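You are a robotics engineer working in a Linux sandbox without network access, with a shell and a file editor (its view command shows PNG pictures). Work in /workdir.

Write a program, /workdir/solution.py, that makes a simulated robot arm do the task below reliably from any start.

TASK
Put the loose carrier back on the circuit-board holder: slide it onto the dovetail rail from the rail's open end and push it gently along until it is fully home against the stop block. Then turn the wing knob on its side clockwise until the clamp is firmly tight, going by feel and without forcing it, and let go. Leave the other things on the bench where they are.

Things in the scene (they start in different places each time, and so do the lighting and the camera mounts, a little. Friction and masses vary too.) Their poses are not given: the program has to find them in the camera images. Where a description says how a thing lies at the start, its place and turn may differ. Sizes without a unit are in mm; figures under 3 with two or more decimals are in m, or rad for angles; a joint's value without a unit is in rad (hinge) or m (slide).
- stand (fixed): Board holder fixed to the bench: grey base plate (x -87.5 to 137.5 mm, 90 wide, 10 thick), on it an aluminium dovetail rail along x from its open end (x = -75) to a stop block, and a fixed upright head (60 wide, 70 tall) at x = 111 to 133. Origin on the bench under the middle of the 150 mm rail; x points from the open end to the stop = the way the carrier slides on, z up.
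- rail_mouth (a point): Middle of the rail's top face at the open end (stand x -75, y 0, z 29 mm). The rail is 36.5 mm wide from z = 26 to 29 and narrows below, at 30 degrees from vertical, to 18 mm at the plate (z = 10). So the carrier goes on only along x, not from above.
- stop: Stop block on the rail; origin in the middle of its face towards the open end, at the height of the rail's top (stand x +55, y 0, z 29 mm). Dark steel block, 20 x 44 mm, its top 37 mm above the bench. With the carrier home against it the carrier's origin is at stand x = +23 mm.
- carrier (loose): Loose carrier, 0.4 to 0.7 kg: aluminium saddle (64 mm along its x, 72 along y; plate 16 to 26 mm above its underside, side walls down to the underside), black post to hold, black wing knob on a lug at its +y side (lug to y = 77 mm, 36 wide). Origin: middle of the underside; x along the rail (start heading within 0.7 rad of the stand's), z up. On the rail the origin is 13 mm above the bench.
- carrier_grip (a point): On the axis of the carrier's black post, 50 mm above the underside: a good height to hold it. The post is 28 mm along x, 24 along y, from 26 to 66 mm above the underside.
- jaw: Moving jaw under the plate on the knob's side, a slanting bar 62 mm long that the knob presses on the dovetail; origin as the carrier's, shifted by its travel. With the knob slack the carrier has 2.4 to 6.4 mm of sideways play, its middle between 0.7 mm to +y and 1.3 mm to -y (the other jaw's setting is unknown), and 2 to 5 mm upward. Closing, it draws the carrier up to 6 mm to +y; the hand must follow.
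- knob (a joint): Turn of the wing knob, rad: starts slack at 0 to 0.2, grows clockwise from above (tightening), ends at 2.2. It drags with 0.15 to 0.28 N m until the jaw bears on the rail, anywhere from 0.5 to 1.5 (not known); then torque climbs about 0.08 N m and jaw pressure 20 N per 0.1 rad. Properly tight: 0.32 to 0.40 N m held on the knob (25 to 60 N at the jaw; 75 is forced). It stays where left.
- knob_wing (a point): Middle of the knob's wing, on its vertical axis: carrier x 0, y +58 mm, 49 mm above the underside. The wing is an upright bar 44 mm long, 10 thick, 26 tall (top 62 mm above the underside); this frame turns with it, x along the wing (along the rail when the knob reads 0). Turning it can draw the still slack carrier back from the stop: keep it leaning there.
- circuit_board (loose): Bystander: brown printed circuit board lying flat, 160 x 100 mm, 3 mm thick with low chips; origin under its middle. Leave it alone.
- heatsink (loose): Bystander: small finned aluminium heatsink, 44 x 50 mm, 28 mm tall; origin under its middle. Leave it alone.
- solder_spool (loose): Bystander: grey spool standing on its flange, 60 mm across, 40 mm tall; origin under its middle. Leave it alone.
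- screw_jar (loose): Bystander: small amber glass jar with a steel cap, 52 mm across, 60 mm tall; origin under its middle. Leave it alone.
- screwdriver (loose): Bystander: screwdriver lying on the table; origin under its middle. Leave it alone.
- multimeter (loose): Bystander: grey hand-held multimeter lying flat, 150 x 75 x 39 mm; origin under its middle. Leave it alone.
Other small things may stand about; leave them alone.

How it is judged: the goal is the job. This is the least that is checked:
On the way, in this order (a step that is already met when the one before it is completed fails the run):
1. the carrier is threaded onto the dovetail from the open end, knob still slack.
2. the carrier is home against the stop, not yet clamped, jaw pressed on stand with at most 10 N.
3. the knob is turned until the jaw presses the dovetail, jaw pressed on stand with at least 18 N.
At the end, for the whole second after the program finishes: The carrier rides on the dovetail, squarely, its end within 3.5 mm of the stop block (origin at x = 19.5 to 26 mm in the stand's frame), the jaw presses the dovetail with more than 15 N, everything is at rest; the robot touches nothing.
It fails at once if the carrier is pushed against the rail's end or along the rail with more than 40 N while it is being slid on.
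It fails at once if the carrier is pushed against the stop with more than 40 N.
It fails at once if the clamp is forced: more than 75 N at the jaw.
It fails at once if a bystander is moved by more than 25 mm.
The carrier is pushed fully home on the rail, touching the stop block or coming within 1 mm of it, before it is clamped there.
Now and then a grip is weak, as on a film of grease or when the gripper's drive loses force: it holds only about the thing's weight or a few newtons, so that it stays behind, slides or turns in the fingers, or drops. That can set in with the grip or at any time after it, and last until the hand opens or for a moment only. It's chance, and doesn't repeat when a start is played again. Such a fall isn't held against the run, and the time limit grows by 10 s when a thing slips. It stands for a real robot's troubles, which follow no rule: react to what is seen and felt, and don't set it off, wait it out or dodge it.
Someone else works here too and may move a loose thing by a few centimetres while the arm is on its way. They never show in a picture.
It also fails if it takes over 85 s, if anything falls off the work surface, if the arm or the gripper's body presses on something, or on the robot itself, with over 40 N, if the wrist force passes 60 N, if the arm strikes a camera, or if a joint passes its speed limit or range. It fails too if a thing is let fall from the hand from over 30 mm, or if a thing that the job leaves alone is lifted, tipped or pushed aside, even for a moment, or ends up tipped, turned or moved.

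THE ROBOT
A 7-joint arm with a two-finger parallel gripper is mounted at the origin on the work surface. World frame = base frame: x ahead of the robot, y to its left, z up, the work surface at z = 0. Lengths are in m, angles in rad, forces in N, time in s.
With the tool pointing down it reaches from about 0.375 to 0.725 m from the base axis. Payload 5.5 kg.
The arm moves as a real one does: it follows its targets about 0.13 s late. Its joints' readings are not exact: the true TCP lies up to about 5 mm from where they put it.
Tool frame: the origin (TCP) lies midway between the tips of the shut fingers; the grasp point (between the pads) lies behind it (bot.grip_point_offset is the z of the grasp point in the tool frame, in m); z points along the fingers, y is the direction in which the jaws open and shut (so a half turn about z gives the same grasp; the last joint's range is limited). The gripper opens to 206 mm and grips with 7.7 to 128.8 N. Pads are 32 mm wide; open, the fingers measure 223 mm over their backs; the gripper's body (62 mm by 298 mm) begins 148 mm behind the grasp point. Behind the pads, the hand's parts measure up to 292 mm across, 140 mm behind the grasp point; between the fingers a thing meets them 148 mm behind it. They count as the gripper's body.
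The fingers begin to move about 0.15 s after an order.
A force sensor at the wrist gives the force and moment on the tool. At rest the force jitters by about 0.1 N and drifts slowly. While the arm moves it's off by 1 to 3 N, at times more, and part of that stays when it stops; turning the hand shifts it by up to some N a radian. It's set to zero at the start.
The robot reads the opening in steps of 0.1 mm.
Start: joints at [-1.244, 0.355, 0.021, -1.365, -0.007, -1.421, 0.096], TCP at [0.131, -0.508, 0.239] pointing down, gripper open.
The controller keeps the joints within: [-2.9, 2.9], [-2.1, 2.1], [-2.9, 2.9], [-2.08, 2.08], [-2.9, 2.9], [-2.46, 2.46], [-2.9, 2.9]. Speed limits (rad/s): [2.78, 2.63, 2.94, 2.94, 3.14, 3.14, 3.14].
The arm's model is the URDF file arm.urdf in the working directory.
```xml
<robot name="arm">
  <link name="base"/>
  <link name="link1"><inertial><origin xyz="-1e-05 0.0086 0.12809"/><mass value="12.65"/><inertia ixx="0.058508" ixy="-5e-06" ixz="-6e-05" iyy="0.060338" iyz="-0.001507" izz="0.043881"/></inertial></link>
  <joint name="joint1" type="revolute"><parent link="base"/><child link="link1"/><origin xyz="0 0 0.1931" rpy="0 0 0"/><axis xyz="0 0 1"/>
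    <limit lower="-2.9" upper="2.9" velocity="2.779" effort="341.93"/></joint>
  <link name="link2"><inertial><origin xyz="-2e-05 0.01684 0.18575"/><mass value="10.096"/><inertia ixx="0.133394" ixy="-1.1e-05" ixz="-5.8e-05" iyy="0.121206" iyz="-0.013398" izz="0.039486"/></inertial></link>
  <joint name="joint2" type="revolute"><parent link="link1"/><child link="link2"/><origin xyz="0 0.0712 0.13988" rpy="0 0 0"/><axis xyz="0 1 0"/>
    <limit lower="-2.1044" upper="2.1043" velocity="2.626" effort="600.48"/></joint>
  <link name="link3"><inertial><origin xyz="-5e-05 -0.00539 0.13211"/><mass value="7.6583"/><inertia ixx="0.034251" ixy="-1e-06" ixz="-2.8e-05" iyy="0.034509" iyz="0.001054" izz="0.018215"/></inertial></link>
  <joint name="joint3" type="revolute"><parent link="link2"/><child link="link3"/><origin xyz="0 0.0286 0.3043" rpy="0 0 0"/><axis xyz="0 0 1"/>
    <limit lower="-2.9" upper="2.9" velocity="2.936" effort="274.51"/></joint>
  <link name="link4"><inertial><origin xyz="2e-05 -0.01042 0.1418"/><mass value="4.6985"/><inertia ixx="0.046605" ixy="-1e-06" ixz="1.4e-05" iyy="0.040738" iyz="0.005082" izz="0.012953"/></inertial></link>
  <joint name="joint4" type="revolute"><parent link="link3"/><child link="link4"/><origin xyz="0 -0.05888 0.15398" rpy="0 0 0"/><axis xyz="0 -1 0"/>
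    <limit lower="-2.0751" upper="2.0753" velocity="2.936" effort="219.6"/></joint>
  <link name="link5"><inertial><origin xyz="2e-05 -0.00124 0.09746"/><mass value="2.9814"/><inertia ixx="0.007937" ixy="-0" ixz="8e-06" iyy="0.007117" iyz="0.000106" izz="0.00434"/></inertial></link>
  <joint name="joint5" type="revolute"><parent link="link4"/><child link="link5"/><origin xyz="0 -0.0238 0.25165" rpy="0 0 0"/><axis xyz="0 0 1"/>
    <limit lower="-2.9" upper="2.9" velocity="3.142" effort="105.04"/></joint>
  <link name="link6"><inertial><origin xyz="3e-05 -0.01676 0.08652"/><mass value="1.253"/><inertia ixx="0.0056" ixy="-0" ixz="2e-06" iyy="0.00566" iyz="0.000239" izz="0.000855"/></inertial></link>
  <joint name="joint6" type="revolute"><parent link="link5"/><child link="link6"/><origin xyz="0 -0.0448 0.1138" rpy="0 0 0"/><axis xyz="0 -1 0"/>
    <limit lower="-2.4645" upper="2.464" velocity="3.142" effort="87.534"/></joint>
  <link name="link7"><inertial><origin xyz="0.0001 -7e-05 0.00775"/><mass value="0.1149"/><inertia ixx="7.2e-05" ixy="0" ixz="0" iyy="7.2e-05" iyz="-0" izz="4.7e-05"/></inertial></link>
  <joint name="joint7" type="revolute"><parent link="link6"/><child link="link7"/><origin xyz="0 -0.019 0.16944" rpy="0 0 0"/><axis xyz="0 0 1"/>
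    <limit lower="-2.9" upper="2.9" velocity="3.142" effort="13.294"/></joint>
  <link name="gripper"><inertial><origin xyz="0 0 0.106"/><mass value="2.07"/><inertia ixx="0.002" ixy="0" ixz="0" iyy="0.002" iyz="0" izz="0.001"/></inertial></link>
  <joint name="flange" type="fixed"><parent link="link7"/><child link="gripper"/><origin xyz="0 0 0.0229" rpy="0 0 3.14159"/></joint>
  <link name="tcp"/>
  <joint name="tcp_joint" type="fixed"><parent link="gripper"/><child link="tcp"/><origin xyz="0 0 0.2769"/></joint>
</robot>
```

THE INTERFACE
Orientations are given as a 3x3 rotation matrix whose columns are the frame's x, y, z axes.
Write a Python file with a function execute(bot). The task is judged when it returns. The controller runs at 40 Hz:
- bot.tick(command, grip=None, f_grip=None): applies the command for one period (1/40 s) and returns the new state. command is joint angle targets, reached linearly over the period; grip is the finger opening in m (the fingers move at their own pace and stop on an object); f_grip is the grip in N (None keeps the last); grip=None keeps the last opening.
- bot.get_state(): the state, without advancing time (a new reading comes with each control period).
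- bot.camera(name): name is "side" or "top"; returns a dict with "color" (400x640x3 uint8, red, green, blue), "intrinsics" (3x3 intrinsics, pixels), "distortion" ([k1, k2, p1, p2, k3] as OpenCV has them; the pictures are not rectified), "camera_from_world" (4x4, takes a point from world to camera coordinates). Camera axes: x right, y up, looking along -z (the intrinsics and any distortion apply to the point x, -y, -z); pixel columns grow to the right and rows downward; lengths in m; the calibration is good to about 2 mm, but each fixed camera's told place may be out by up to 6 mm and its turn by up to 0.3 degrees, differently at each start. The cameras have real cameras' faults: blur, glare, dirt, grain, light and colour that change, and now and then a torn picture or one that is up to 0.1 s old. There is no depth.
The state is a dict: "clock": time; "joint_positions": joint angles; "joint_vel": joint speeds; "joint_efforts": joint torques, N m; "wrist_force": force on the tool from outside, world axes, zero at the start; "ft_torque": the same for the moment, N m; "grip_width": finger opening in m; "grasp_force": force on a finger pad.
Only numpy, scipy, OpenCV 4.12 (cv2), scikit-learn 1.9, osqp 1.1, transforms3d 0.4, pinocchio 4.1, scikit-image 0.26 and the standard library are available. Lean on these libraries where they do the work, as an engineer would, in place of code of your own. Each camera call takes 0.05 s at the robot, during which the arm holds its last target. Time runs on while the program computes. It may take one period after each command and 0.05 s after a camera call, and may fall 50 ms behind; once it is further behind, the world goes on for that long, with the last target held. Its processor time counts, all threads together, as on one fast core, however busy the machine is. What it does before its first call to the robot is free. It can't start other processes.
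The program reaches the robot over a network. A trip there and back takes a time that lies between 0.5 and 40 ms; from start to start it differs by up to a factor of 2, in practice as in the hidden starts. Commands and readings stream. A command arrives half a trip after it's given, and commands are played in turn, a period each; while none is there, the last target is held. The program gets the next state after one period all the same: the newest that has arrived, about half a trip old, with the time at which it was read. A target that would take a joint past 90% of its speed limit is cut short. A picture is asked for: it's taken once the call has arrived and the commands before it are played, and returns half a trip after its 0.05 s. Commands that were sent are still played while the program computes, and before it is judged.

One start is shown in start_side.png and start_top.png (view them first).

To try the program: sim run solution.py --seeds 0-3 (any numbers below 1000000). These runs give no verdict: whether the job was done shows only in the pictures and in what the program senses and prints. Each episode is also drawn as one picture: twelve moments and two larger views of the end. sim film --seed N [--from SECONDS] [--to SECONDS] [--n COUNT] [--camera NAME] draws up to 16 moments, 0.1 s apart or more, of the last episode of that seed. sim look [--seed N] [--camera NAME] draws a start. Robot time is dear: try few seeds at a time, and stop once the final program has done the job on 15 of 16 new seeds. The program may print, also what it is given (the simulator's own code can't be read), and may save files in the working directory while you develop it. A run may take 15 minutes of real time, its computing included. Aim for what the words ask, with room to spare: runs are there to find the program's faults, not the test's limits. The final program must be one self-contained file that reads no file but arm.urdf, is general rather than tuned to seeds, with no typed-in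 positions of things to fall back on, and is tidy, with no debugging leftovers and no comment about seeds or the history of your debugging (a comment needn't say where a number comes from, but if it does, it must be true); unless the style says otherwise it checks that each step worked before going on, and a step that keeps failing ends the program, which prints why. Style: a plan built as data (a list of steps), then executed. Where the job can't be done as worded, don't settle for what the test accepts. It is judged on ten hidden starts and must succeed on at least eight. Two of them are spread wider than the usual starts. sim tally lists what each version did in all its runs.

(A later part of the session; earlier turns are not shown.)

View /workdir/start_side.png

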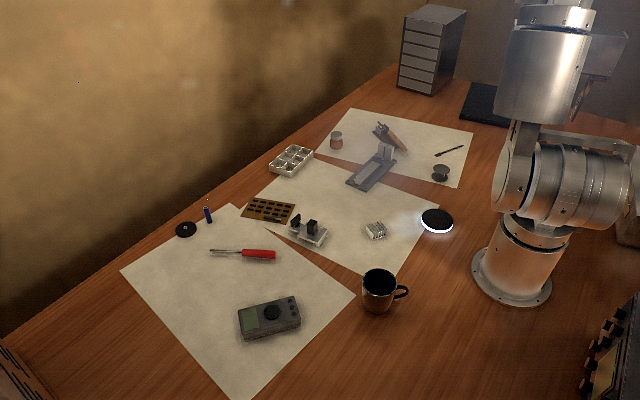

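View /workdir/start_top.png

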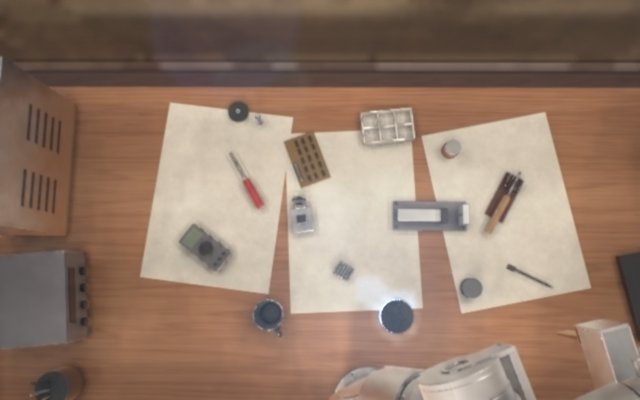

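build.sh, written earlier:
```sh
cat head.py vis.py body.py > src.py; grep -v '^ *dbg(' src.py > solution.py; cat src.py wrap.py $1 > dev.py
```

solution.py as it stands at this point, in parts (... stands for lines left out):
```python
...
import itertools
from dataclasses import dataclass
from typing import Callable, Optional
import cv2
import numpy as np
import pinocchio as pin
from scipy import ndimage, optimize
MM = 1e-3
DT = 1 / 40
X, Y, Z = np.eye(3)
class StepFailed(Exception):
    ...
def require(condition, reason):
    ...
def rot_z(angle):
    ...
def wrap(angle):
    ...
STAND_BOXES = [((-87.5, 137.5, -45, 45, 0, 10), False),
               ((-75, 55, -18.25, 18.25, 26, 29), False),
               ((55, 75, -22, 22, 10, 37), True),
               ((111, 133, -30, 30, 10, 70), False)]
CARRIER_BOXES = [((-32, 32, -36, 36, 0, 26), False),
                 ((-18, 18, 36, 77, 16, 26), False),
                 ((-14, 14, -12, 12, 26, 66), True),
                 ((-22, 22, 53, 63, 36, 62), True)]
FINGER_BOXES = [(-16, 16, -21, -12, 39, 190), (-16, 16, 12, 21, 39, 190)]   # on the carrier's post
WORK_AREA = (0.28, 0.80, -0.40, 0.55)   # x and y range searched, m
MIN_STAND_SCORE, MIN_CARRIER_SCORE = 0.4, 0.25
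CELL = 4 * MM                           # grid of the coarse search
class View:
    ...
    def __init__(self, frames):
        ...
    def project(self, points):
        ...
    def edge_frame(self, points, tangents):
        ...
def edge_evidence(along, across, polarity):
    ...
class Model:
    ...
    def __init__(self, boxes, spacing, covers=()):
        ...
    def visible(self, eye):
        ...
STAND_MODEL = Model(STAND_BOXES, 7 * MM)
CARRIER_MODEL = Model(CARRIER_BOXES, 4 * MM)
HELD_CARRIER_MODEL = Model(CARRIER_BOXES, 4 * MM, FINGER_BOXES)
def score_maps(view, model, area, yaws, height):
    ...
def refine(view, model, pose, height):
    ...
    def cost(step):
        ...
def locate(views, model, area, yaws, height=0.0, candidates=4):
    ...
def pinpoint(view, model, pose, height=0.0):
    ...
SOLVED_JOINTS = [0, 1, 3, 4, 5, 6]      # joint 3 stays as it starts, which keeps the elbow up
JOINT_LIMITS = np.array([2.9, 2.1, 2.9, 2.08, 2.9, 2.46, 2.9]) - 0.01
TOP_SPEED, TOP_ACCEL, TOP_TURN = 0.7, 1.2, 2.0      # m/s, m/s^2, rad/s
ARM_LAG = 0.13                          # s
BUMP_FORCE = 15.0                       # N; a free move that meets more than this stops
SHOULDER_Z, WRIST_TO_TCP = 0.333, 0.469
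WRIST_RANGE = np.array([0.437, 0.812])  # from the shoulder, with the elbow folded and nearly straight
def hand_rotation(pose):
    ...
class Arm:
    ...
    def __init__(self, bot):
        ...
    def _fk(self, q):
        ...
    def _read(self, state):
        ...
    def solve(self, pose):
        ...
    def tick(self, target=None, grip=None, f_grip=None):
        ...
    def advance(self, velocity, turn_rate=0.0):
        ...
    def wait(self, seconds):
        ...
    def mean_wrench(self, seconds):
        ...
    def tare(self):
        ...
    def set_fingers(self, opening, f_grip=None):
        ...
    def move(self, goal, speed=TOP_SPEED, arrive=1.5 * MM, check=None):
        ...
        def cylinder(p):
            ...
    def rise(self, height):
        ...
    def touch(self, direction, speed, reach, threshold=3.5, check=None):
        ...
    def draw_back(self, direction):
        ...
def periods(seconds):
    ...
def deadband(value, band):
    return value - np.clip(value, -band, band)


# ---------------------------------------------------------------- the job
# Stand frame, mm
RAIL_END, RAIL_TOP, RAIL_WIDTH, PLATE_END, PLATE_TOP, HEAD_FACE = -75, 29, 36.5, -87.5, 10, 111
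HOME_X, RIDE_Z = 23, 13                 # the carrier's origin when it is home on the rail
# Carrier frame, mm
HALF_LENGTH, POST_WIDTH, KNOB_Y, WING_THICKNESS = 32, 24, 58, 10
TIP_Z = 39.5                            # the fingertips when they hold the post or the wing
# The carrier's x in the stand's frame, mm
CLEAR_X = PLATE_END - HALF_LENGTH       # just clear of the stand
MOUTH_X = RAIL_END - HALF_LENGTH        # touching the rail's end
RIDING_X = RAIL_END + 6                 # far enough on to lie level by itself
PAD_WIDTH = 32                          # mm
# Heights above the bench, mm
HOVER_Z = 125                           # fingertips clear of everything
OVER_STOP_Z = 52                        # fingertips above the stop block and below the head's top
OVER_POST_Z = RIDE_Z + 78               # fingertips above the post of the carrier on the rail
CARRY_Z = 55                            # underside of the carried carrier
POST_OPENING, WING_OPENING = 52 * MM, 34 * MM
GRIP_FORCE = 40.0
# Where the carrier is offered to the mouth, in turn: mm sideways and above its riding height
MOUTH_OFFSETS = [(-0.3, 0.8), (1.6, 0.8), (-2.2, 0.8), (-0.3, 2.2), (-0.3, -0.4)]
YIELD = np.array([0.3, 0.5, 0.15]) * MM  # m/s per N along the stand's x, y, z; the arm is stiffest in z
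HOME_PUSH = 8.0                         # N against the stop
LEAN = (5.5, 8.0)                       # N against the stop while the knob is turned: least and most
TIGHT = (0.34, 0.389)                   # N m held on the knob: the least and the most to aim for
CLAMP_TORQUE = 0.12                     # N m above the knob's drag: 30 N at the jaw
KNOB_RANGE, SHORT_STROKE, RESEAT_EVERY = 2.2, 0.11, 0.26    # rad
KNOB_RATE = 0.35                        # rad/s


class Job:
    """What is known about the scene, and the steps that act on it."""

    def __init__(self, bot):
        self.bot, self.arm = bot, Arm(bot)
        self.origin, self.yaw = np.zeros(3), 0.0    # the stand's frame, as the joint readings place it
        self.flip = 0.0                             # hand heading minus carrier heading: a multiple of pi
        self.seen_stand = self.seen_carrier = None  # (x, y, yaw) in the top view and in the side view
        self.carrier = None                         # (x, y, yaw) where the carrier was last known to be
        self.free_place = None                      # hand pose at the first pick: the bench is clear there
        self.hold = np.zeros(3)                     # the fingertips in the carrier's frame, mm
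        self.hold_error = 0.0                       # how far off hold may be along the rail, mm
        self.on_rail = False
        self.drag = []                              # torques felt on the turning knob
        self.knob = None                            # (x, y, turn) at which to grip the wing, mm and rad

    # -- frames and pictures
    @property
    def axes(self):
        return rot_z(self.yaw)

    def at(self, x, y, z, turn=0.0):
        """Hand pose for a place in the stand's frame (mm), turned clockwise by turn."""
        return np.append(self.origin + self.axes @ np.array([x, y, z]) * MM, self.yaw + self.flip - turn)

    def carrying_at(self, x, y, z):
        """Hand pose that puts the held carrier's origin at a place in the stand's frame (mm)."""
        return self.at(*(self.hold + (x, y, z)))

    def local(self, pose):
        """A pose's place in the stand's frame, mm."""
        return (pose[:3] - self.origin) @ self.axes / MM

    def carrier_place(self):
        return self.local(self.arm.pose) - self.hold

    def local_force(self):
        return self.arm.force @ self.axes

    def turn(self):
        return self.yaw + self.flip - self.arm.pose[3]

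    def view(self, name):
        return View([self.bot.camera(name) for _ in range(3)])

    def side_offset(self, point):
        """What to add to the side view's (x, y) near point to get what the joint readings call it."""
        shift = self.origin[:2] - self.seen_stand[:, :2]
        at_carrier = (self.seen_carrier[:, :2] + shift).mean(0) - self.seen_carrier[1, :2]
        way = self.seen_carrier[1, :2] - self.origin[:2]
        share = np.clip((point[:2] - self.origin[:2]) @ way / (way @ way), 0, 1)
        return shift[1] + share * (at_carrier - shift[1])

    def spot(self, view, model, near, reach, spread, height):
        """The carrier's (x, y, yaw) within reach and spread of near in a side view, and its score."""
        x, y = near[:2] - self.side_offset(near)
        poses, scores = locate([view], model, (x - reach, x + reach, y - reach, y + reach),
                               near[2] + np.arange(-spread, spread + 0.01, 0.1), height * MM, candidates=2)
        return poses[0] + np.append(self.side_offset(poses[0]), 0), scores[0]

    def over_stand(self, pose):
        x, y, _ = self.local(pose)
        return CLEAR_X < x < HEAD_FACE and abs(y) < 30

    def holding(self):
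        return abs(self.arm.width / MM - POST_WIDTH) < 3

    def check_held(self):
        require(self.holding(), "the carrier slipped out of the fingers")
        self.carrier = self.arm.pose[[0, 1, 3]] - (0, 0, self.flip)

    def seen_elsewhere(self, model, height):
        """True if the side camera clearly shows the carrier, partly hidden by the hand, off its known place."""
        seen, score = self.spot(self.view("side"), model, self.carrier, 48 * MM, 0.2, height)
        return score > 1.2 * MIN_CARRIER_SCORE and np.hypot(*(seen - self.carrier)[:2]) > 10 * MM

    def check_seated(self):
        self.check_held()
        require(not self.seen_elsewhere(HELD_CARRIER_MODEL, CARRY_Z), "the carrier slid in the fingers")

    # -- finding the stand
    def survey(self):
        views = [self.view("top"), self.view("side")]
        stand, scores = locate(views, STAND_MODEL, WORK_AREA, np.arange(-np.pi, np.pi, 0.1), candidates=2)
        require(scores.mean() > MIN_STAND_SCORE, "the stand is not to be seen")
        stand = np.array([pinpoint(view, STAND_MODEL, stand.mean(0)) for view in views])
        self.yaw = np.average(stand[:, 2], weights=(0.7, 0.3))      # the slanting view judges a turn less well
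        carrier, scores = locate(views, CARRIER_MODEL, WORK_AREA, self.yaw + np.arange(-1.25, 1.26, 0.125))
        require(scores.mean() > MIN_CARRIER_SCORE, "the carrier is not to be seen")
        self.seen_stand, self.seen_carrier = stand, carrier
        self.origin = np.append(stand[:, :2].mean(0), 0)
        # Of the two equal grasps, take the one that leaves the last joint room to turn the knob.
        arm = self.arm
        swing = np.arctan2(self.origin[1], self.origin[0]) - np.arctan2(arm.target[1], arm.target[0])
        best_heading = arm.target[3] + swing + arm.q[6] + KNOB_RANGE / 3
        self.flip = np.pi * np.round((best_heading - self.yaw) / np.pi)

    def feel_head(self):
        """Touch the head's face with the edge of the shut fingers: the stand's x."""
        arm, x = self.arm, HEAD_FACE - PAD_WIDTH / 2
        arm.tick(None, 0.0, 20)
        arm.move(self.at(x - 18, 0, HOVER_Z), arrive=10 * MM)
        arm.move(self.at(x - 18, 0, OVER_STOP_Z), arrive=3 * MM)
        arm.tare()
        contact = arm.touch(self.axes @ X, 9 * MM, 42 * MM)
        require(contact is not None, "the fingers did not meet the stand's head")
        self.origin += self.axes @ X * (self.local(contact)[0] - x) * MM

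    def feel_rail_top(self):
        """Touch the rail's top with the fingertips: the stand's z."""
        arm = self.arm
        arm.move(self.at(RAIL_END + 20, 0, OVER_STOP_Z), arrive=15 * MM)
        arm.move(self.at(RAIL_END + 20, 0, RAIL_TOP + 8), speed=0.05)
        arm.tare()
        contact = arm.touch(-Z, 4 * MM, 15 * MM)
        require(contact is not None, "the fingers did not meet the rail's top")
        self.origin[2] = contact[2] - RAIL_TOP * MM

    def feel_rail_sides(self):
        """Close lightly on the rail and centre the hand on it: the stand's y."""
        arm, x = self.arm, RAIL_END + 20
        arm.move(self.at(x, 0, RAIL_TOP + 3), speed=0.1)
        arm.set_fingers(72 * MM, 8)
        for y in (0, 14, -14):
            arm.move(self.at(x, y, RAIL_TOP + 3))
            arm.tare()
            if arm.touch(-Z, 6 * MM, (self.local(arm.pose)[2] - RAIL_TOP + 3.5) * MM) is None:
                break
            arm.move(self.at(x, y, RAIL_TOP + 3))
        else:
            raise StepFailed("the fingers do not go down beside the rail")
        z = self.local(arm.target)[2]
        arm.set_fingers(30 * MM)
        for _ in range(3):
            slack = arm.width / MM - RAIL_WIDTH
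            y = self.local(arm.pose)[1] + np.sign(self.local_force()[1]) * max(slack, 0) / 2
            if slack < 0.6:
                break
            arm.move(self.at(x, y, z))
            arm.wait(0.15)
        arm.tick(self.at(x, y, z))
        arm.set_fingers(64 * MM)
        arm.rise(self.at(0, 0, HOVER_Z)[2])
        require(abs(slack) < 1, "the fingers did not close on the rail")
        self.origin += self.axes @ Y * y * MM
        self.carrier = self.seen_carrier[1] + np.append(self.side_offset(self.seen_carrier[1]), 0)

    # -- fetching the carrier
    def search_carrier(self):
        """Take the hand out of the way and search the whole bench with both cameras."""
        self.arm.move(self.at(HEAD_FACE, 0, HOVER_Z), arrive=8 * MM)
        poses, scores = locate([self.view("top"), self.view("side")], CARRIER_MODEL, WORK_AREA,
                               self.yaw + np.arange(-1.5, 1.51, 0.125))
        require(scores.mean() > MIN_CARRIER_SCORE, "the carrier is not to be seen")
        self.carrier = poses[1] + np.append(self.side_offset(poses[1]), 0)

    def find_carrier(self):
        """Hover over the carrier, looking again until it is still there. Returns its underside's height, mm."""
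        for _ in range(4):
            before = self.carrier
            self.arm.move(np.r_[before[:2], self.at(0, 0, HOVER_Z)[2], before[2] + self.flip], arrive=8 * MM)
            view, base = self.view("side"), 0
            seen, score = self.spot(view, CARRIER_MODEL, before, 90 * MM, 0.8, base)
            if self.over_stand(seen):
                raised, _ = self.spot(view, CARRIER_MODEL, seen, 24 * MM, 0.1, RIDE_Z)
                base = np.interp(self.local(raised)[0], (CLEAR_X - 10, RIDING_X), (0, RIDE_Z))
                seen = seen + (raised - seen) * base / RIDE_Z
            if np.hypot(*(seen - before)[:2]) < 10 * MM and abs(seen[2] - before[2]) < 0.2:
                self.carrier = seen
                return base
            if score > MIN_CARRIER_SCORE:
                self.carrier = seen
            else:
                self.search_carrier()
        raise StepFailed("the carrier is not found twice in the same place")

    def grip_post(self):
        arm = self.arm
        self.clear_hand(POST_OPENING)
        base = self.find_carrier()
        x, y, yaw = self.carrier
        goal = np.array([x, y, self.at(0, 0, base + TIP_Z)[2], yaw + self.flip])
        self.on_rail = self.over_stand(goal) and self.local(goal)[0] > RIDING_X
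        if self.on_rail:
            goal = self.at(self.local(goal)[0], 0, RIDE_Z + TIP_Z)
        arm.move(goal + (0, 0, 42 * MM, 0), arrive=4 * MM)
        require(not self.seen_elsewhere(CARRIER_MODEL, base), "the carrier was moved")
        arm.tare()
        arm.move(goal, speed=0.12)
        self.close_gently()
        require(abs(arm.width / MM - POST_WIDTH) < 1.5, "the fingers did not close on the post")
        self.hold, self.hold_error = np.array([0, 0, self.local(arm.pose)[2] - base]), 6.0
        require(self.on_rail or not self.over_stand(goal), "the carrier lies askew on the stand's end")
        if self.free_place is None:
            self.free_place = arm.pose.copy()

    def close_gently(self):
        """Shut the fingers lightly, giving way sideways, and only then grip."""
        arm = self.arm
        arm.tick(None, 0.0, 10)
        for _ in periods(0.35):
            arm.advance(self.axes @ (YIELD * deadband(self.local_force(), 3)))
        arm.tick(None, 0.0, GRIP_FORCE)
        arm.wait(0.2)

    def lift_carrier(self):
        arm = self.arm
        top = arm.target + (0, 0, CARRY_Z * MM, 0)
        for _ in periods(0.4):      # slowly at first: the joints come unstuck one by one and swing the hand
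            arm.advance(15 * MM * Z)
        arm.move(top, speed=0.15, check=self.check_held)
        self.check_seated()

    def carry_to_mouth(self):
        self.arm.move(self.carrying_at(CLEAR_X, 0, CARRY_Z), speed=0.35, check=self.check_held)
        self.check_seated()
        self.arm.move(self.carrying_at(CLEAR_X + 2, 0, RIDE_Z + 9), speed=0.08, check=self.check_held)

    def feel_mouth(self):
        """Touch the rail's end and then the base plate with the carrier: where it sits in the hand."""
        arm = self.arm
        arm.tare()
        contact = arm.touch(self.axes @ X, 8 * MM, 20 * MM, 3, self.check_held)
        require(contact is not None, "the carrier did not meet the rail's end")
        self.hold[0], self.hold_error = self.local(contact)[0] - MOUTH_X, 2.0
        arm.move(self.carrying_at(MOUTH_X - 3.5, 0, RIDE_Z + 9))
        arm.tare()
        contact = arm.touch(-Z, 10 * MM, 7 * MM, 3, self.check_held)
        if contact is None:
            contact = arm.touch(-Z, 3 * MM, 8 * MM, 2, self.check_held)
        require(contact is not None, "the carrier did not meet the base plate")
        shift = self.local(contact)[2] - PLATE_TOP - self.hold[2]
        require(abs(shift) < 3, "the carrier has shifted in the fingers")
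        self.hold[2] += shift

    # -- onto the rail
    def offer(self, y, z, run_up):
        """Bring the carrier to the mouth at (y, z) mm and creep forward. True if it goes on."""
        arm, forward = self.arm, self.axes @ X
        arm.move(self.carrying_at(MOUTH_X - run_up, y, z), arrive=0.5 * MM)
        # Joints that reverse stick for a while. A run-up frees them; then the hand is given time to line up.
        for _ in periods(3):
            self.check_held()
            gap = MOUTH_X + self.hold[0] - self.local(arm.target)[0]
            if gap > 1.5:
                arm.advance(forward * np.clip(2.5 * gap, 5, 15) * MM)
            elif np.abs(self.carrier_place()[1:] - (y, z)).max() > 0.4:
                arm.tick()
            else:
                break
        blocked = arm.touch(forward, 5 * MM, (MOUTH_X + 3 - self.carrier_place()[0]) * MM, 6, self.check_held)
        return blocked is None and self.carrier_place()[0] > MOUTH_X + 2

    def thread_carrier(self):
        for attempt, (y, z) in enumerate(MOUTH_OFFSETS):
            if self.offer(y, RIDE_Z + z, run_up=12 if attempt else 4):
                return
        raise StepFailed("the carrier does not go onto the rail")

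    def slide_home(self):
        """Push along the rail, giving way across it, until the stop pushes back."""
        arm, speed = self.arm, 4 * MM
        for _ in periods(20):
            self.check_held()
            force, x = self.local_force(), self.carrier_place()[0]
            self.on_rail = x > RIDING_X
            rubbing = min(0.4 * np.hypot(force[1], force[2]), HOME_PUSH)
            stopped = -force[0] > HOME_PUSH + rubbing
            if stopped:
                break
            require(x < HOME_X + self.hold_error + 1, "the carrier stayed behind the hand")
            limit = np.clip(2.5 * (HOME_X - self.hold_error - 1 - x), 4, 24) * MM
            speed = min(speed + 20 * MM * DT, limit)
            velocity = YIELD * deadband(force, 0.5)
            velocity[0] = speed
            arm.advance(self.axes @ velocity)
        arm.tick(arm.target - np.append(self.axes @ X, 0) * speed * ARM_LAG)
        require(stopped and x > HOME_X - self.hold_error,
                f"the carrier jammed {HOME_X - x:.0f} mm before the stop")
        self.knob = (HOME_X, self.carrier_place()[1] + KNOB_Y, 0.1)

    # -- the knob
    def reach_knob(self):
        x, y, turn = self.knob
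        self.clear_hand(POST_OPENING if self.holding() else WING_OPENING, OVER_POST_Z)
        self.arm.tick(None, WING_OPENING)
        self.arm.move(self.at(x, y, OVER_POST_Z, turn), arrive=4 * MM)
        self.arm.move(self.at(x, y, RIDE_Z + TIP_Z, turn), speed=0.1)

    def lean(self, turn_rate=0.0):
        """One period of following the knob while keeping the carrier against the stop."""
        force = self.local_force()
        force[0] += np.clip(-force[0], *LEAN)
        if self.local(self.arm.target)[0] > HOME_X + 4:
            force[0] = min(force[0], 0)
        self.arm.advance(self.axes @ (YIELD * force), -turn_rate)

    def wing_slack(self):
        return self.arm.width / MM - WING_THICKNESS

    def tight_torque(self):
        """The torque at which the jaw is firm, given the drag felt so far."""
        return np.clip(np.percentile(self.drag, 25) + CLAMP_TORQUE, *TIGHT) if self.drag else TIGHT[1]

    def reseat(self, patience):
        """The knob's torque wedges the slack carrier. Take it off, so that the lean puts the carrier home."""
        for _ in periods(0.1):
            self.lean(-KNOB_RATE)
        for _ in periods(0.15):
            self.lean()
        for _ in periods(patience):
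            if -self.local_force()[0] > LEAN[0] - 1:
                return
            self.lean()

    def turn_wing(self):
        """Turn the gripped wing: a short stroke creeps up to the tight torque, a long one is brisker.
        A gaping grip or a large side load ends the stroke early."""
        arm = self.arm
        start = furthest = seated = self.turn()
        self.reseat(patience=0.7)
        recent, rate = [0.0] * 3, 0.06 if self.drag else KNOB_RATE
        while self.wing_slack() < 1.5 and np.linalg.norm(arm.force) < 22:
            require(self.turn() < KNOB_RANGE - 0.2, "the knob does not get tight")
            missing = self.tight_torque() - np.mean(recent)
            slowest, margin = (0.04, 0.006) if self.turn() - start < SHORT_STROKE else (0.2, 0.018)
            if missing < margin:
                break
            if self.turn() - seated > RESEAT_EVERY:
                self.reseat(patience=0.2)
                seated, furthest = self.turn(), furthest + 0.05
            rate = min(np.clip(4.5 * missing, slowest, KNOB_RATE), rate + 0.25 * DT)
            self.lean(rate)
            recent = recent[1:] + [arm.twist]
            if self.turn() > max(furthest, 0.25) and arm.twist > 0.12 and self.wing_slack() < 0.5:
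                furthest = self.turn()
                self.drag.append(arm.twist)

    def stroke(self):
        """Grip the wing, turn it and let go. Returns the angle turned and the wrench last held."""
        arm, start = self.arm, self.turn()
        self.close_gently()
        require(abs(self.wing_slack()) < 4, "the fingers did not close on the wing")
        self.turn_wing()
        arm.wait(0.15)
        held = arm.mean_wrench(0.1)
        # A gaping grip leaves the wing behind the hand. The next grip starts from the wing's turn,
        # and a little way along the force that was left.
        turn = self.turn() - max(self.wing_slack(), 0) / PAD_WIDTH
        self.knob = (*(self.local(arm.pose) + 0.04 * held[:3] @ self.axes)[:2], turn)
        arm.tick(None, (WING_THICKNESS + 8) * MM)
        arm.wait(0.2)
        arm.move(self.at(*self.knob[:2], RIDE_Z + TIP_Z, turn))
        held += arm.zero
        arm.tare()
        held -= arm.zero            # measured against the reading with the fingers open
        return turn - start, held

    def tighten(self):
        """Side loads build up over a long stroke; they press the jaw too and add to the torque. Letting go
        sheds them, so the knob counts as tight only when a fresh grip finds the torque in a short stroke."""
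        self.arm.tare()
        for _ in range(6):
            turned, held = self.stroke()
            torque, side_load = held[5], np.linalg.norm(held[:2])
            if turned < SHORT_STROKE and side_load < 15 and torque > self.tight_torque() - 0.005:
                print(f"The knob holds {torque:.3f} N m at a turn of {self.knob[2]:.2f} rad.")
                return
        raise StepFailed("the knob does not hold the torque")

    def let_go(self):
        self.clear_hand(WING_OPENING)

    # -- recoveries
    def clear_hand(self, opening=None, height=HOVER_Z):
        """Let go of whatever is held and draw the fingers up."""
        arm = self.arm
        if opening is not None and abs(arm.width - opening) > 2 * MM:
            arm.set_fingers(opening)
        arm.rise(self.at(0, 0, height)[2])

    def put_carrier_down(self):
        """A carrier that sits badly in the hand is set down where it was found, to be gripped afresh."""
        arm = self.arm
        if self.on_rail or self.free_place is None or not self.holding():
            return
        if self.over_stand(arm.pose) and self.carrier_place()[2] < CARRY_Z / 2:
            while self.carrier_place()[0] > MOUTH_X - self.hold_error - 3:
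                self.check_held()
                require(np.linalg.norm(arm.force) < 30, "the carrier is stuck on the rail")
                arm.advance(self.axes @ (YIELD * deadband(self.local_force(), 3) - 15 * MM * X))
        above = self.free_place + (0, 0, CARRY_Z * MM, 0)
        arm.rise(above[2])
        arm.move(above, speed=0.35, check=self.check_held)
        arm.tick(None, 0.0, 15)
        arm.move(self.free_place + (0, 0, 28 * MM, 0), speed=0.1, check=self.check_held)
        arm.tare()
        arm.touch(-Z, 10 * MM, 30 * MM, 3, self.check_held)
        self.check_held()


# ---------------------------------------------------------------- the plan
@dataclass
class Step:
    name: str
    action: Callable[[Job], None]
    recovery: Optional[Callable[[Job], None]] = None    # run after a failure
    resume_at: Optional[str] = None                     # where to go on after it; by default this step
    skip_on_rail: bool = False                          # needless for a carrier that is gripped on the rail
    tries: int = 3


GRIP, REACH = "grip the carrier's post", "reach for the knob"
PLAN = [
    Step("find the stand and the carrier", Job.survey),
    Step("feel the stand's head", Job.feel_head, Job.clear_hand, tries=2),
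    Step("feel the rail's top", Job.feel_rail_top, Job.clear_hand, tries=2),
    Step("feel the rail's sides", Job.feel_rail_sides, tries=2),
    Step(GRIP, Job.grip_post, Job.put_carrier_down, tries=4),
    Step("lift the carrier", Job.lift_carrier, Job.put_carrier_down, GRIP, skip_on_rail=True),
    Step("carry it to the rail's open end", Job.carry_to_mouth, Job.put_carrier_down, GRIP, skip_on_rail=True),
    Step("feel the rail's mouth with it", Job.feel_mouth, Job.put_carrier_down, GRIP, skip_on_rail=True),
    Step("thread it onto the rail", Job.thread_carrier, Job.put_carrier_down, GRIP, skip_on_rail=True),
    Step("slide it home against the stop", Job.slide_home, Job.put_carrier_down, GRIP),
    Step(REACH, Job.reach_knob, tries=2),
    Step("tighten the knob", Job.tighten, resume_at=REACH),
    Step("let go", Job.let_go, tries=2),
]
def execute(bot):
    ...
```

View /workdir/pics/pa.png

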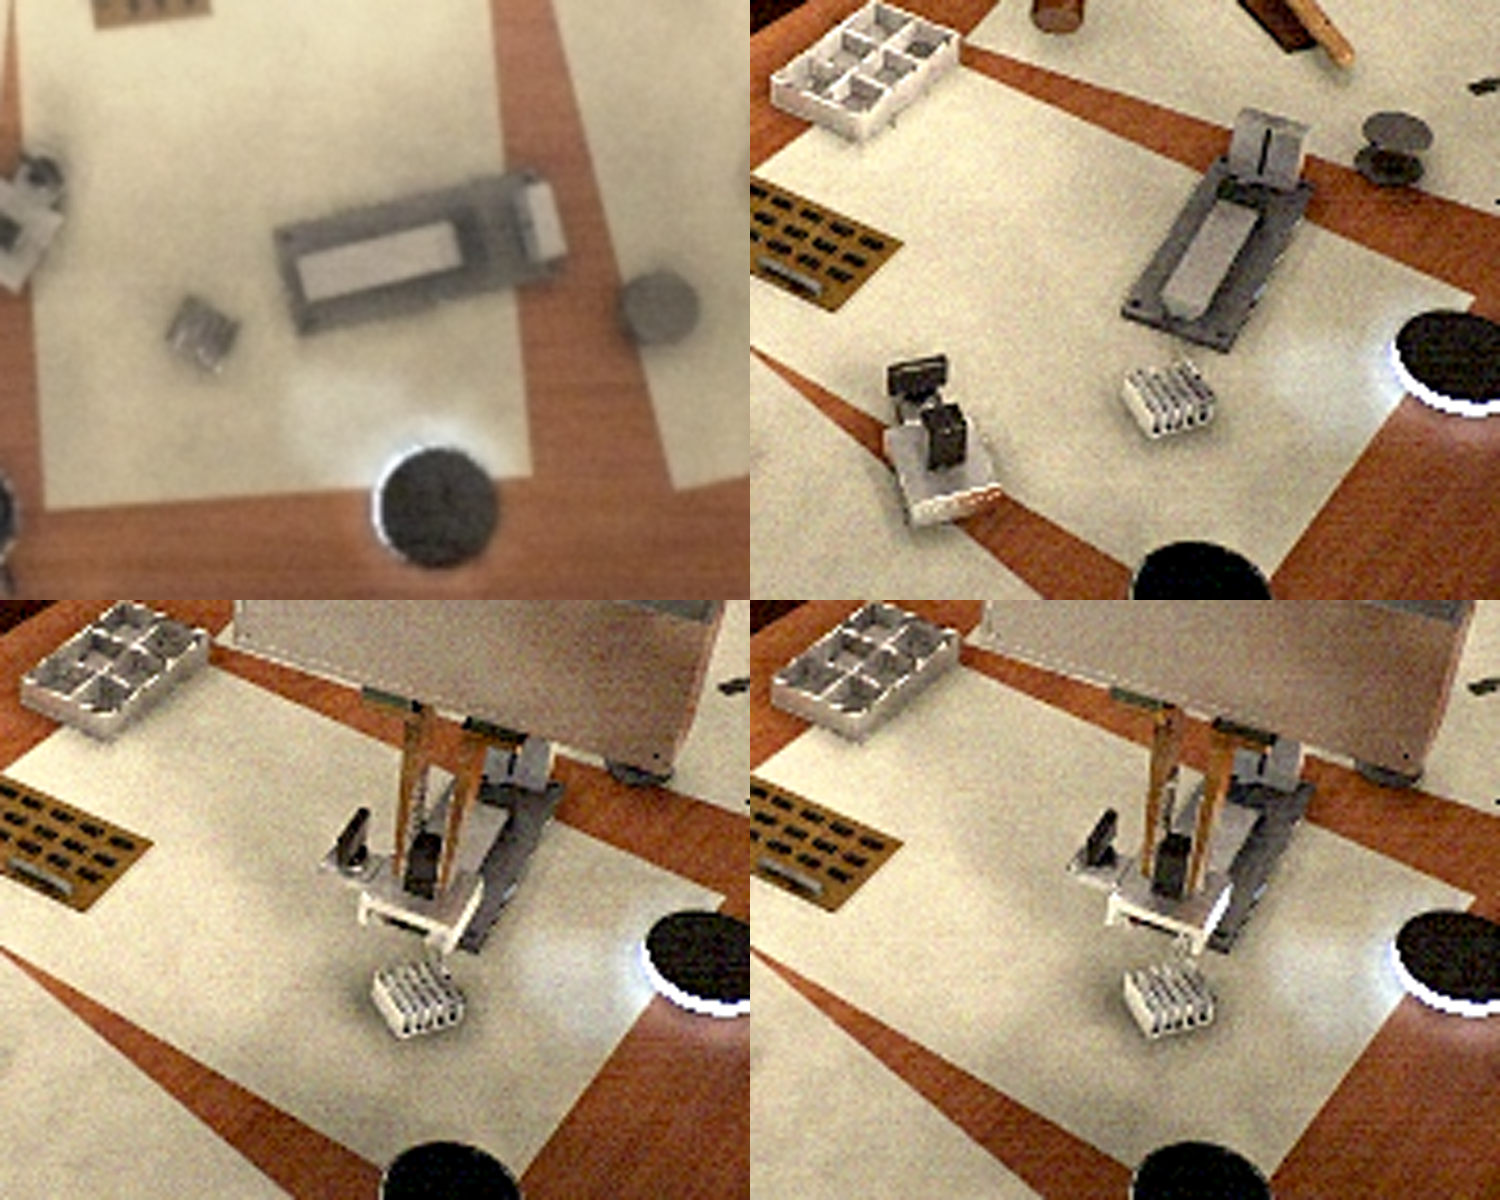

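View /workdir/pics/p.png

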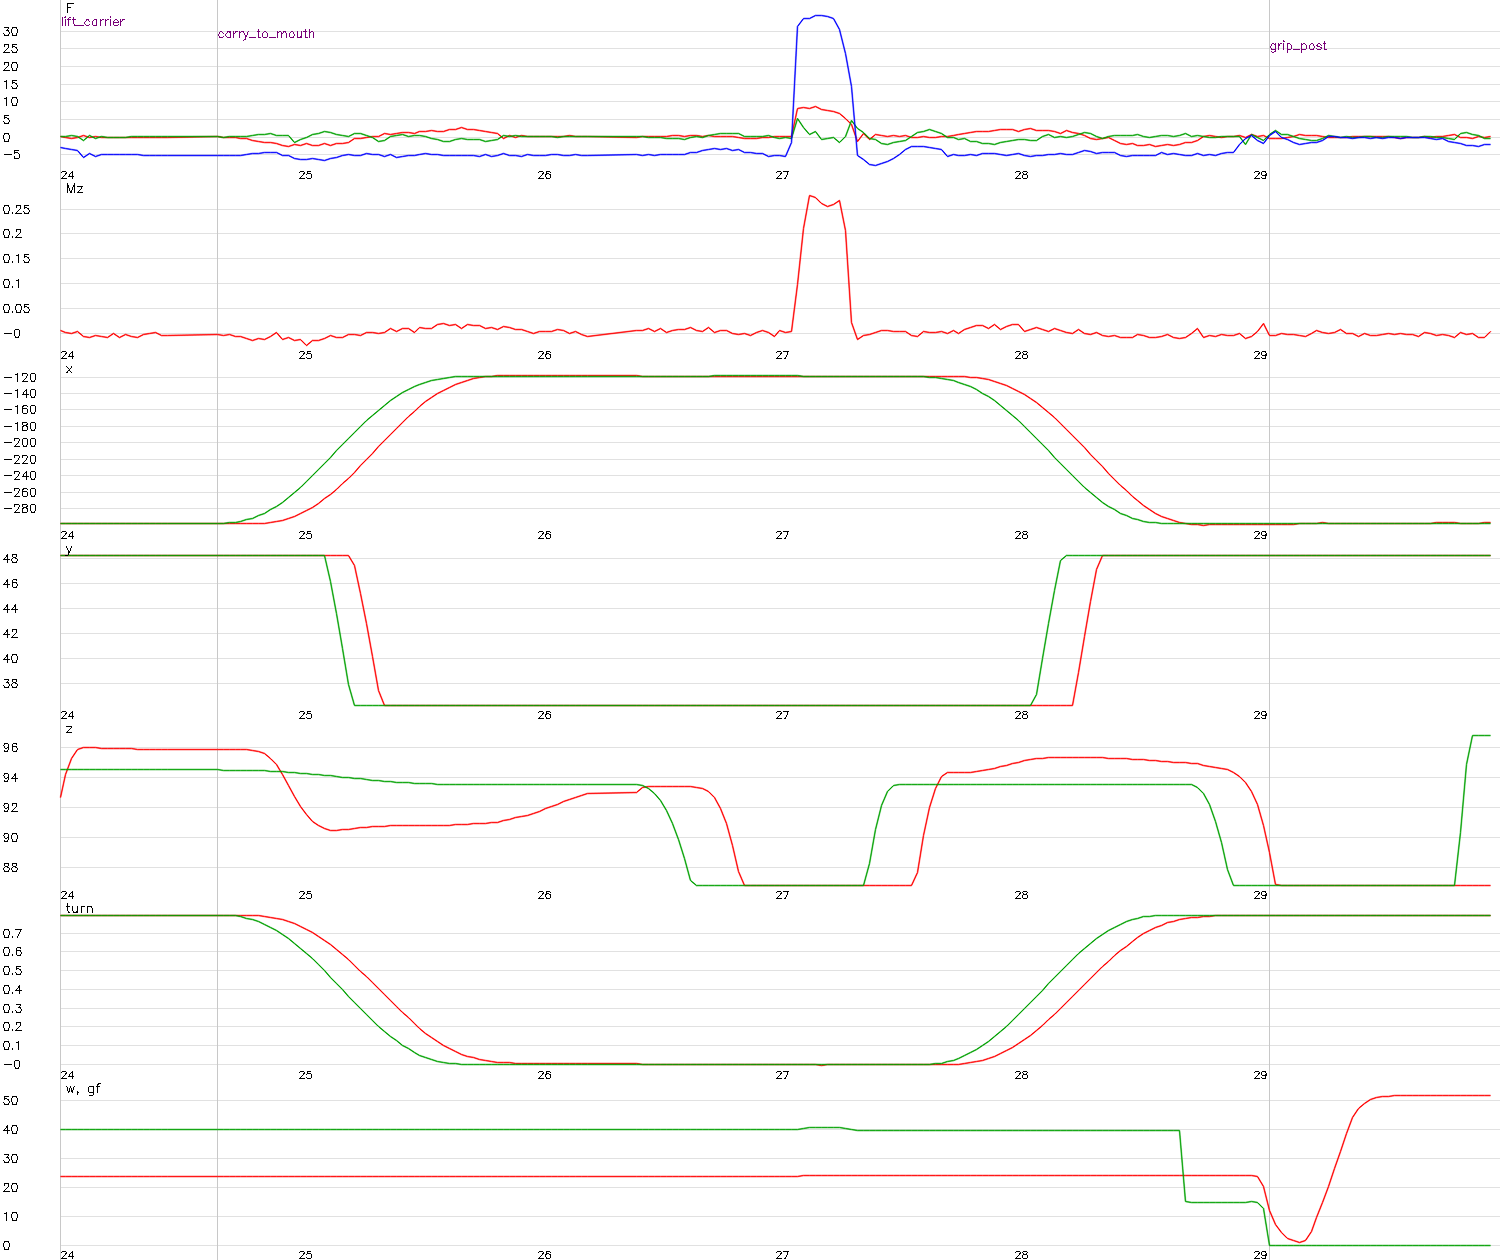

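```bash
cd /workdir; cat > vt3.py <<'E'
import glob,pickle,numpy as np,cv2
from solution import *
cv2.setNumThreads(1)
D=[]
for fn in sorted(glob.glob('data/c_*')+glob.glob('data/s*.pkl')):
    d=pickle.load(open(fn,'rb'));D.append((fn,d['top'][:3]))
L,C=pickle.load(open('data/log_157465.pkl','rb'));D.append(('306',[c[3] for c in C[:3]]))
T=[]
for fn,fr in D:
    v=View(fr);sp,_=locate([v],STAND_MODEL,WORK_AREA,np.arange(-2.3,-.8,.07));p=sp[0]
    gx,gy=np.meshgrid(np.arange(-240,-50),np.arange(110,-110,-1))
    P=np.dstack([gx,gy,np.full_like(gx,28)])*MM@rot_z(p[2]).T+[p[0],p[1],0]
    im=cv2.remap(np.median([f['color'] for f in fr],0).astype(np.uint8)[...,::-1].copy(),v.project(P).astype(np.float32),None,cv2.INTER_CUBIC)
    im=cv2.normalize(im,None,0,255,cv2.NORM_MINMAX)
    cv2.rectangle(im,(240-139,110-36),(240-75,110+36),(0,200,0));cv2.line(im,(240-155,110-36),(240-155,110+36),(0,0,255));T.append(im)
big=cv2.resize(T[-1],None,fx=4,fy=4,interpolation=cv2.INTER_CUBIC);cv2.imwrite('pics/pb.png',big)
T+=[T[0]*0]*(-len(T)%9)
cv2.imwrite('pics/p.png',np.vstack([np.hstack(T[i:i+9]) for i in range(0,len(T),9)]))
E
python3 vt3.py
```

View /workdir/pics/p.png

View /workdir/pics/pb.png

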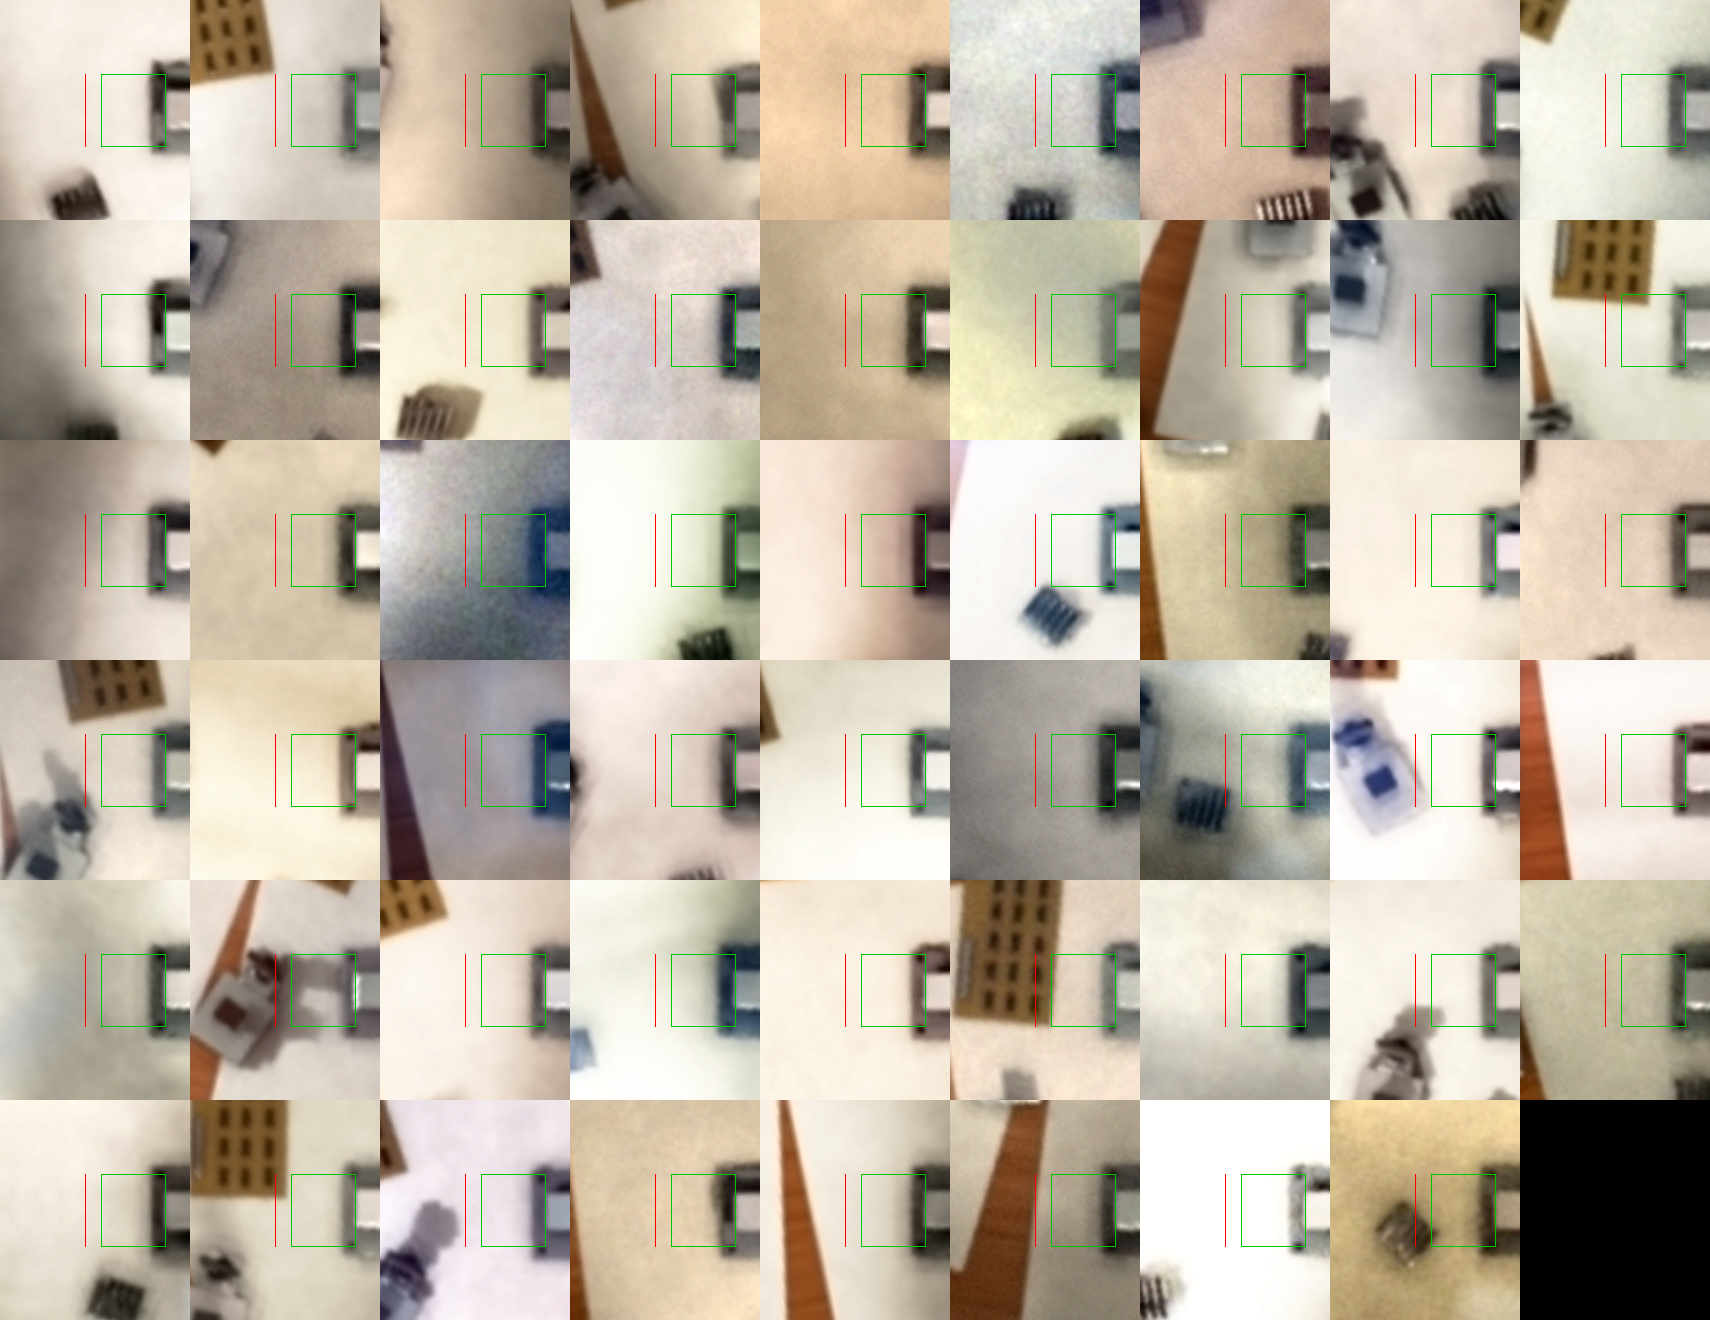

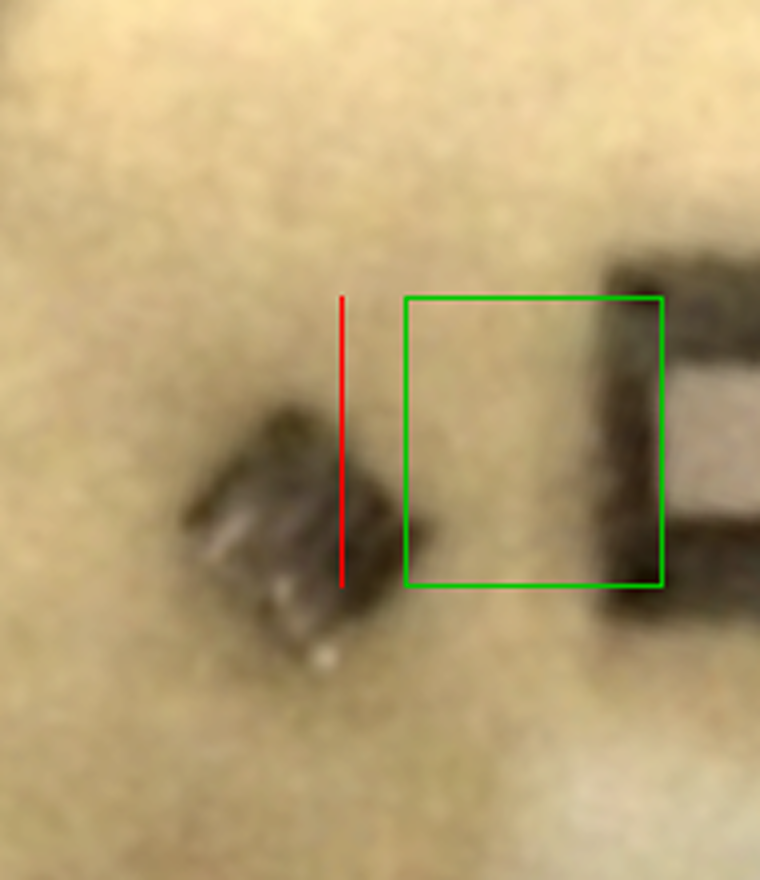

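```bash
cd /workdir; python3 - <<'E'
s=open('body.py').read()
def rep(a,b,n=1):
    global s
    assert s.count(a)==n,a
    s=s.replace(a,b)
rep('''        self.arm.move(self.carrying_at(CLEAR_X, 0, CARRY_Z), speed=0.35, check=self.check_held)
        self.check_seated()
        self.arm.move(self.carrying_at(CLEAR_X + 2, 0, RIDE_Z + 9), speed=0.08, check=self.check_held)
''','''        self.arm.move(self.carrying_at(MOUTH_X - 8, 0, CARRY_Z), speed=0.35, check=self.check_held)
        self.check_seated()

    def lower_carrier(self):
        """Go down before the rail, by feel from the height at which a bystander may be in the way."""
        arm = self.arm
        arm.move(self.carrying_at(MOUTH_X - 8, 0, RAIL_TOP + 4), speed=0.08, check=self.check_held)
        arm.tare()
        contact = arm.touch(-Z, 8 * MM, (self.carrier_place()[2] - END_TOUCH_Z - 1) * MM, 3, self.check_held)
        require(contact is None, "something is in the way before the rail's open end")
        arm.move(self.carrying_at(MOUTH_X - 8, 0, END_TOUCH_Z), check=self.check_held)
''')
rep("MOUTH_X - 3.5, 0, RIDE_Z + 9)","MOUTH_X - 3.5, 0, END_TOUCH_Z)")
rep("8 * MM, 20 * MM, 3","8 * MM, 18 * MM, 3")
rep('''CARRY_Z = 55 ''','''END_TOUCH_Z = RIDE_Z + 9                # underside of the carrier when its jaws are to meet the rail's end
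CARRY_Z = 55 ''')
rep('''        arm.tick(None, 0.0, 15)
        arm.move(self.free_place + (0, 0, 28 * MM, 0), speed=0.1, check=self.check_held)
''','''        arm.move(self.free_place + (0, 0, 26 * MM, 0), speed=0.1, check=self.check_held)
''')
rep("arm.touch(-Z, 10 * MM, 30 * MM, 3","arm.touch(-Z, 10 * MM, 29 * MM, 3")
rep('''    Step("feel the rail's mouth with it"''','''    Step("lower it before the rail", Job.lower_carrier, Job.put_carrier_down, GRIP, skip_on_rail=True, tries=2),
    Step("feel the rail's mouth with it"''')
open('body.py','w').write(s)
E
sh build.sh x2.py; md5sum solution.py; awk 'length>120' solution.py; sim run solution.py --seeds 306 | grep -v drawn; sim run solution.py --seeds 400-407 | grep -v drawn
```

```text
db9dfae08a83d3018c289362b0aae635  solution.py
seed 306: ran (45.18 s, 2.39 s of it while the program computed)
  peaks (forces smoothed over 0.04 s; joint_speed as a share of its limit): {'wrist_N': 34.72, 'joint_speed': 0.6}; upsets: ['carrier was moved 31 mm at 10.2 s']
  printed:
    Could not lower it before the rail: something is in the way before the rail's open end. Trying again.
    Giving up: could not lower it before the rail: something is in the way before the rail's open end.
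1 run
seed 400: ran (59.57 s, 3.39 s of it while the program computed)
  peaks (forces smoothed over 0.04 s; joint_speed as a share of its limit): {'wrist_N': 21.14, 'joint_speed': 0.4}
  printed:
    The knob holds 0.406 N m at a turn of 1.06 rad.
    The carrier is home and clamped.
seed 401: ran (65.23 s, 3.92 s of it while the program computed)
  peaks (forces smoothed over 0.04 s; joint_speed as a share of its limit): {'wrist_N': 22.38, 'joint_speed': 0.4}; upsets: ['carrier was moved 19 mm at 21.2 s']
  printed:
    The knob holds 0.394 N m at a turn of 1.32 rad.
    The carrier is home and clamped.
seed 402: ran (66.52 s, 3.82 s of it while the program computed)
  peaks (forces smoothed over 0.04 s; joint_speed as a share of its limit): {'wrist_N': 22.51, 'joint_speed': 0.4}; upsets: ['carrier was moved 20 mm at 20.7 s']
  printed:
    Could not lift the carrier: the carrier slipped out of the fingers. Trying again.
    The knob holds 0.392 N m at a turn of 1.04 rad.
    The carrier is home and clamped.
seed 403: ran (65.45 s, 3.71 s of it while the program computed)
  peaks (forces smoothed over 0.04 s; joint_speed as a share of its limit): {'wrist_N': 20.81, 'joint_speed': 0.4}; upsets: ['carrier was moved 28 mm at 11.1 s']
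  printed:
    Could not lift the carrier: the carrier slipped out of the fingers. Trying again.
    The knob holds 0.396 N m at a turn of 1.35 rad.
    The carrier is home and clamped.
seed 404: ran (62.57 s, 1.61 s of it while the program computed)
  peaks (forces smoothed over 0.04 s; joint_speed as a share of its limit): {'wrist_N': 22.71, 'joint_speed': 0.43}; upsets: ['carrier was moved 27 mm at 18.1 s']
  printed:
    The knob holds 0.388 N m at a turn of 1.48 rad.
    The carrier is home and clamped.
seed 405: ran (61.93 s, 2.94 s of it while the program computed)
  peaks (forces smoothed over 0.04 s; joint_speed as a share of its limit): {'wrist_N': 20.6, 'joint_speed': 0.42}
  printed:
    The knob holds 0.403 N m at a turn of 1.58 rad.
    The carrier is home and clamped.
seed 406: ran (57.4 s, 1.41 s of it while the program computed)
  peaks (forces smoothed over 0.04 s; joint_speed as a share of its limit): {'wrist_N': 18.76, 'joint_speed': 0.44}
  printed:
    The knob holds 0.398 N m at a turn of 1.22 rad.
    The carrier is home and clamped.
seed 407: ran (57.43 s, 1.69 s of it while the program computed)
  peaks (forces smoothed over 0.04 s; joint_speed as a share of its limit): {'wrist_N': 21.04, 'joint_speed': 0.37}
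  printed:
    The knob holds 0.399 N m at a turn of 1.18 rad.
    The carrier is home and clamped.
8 run
```

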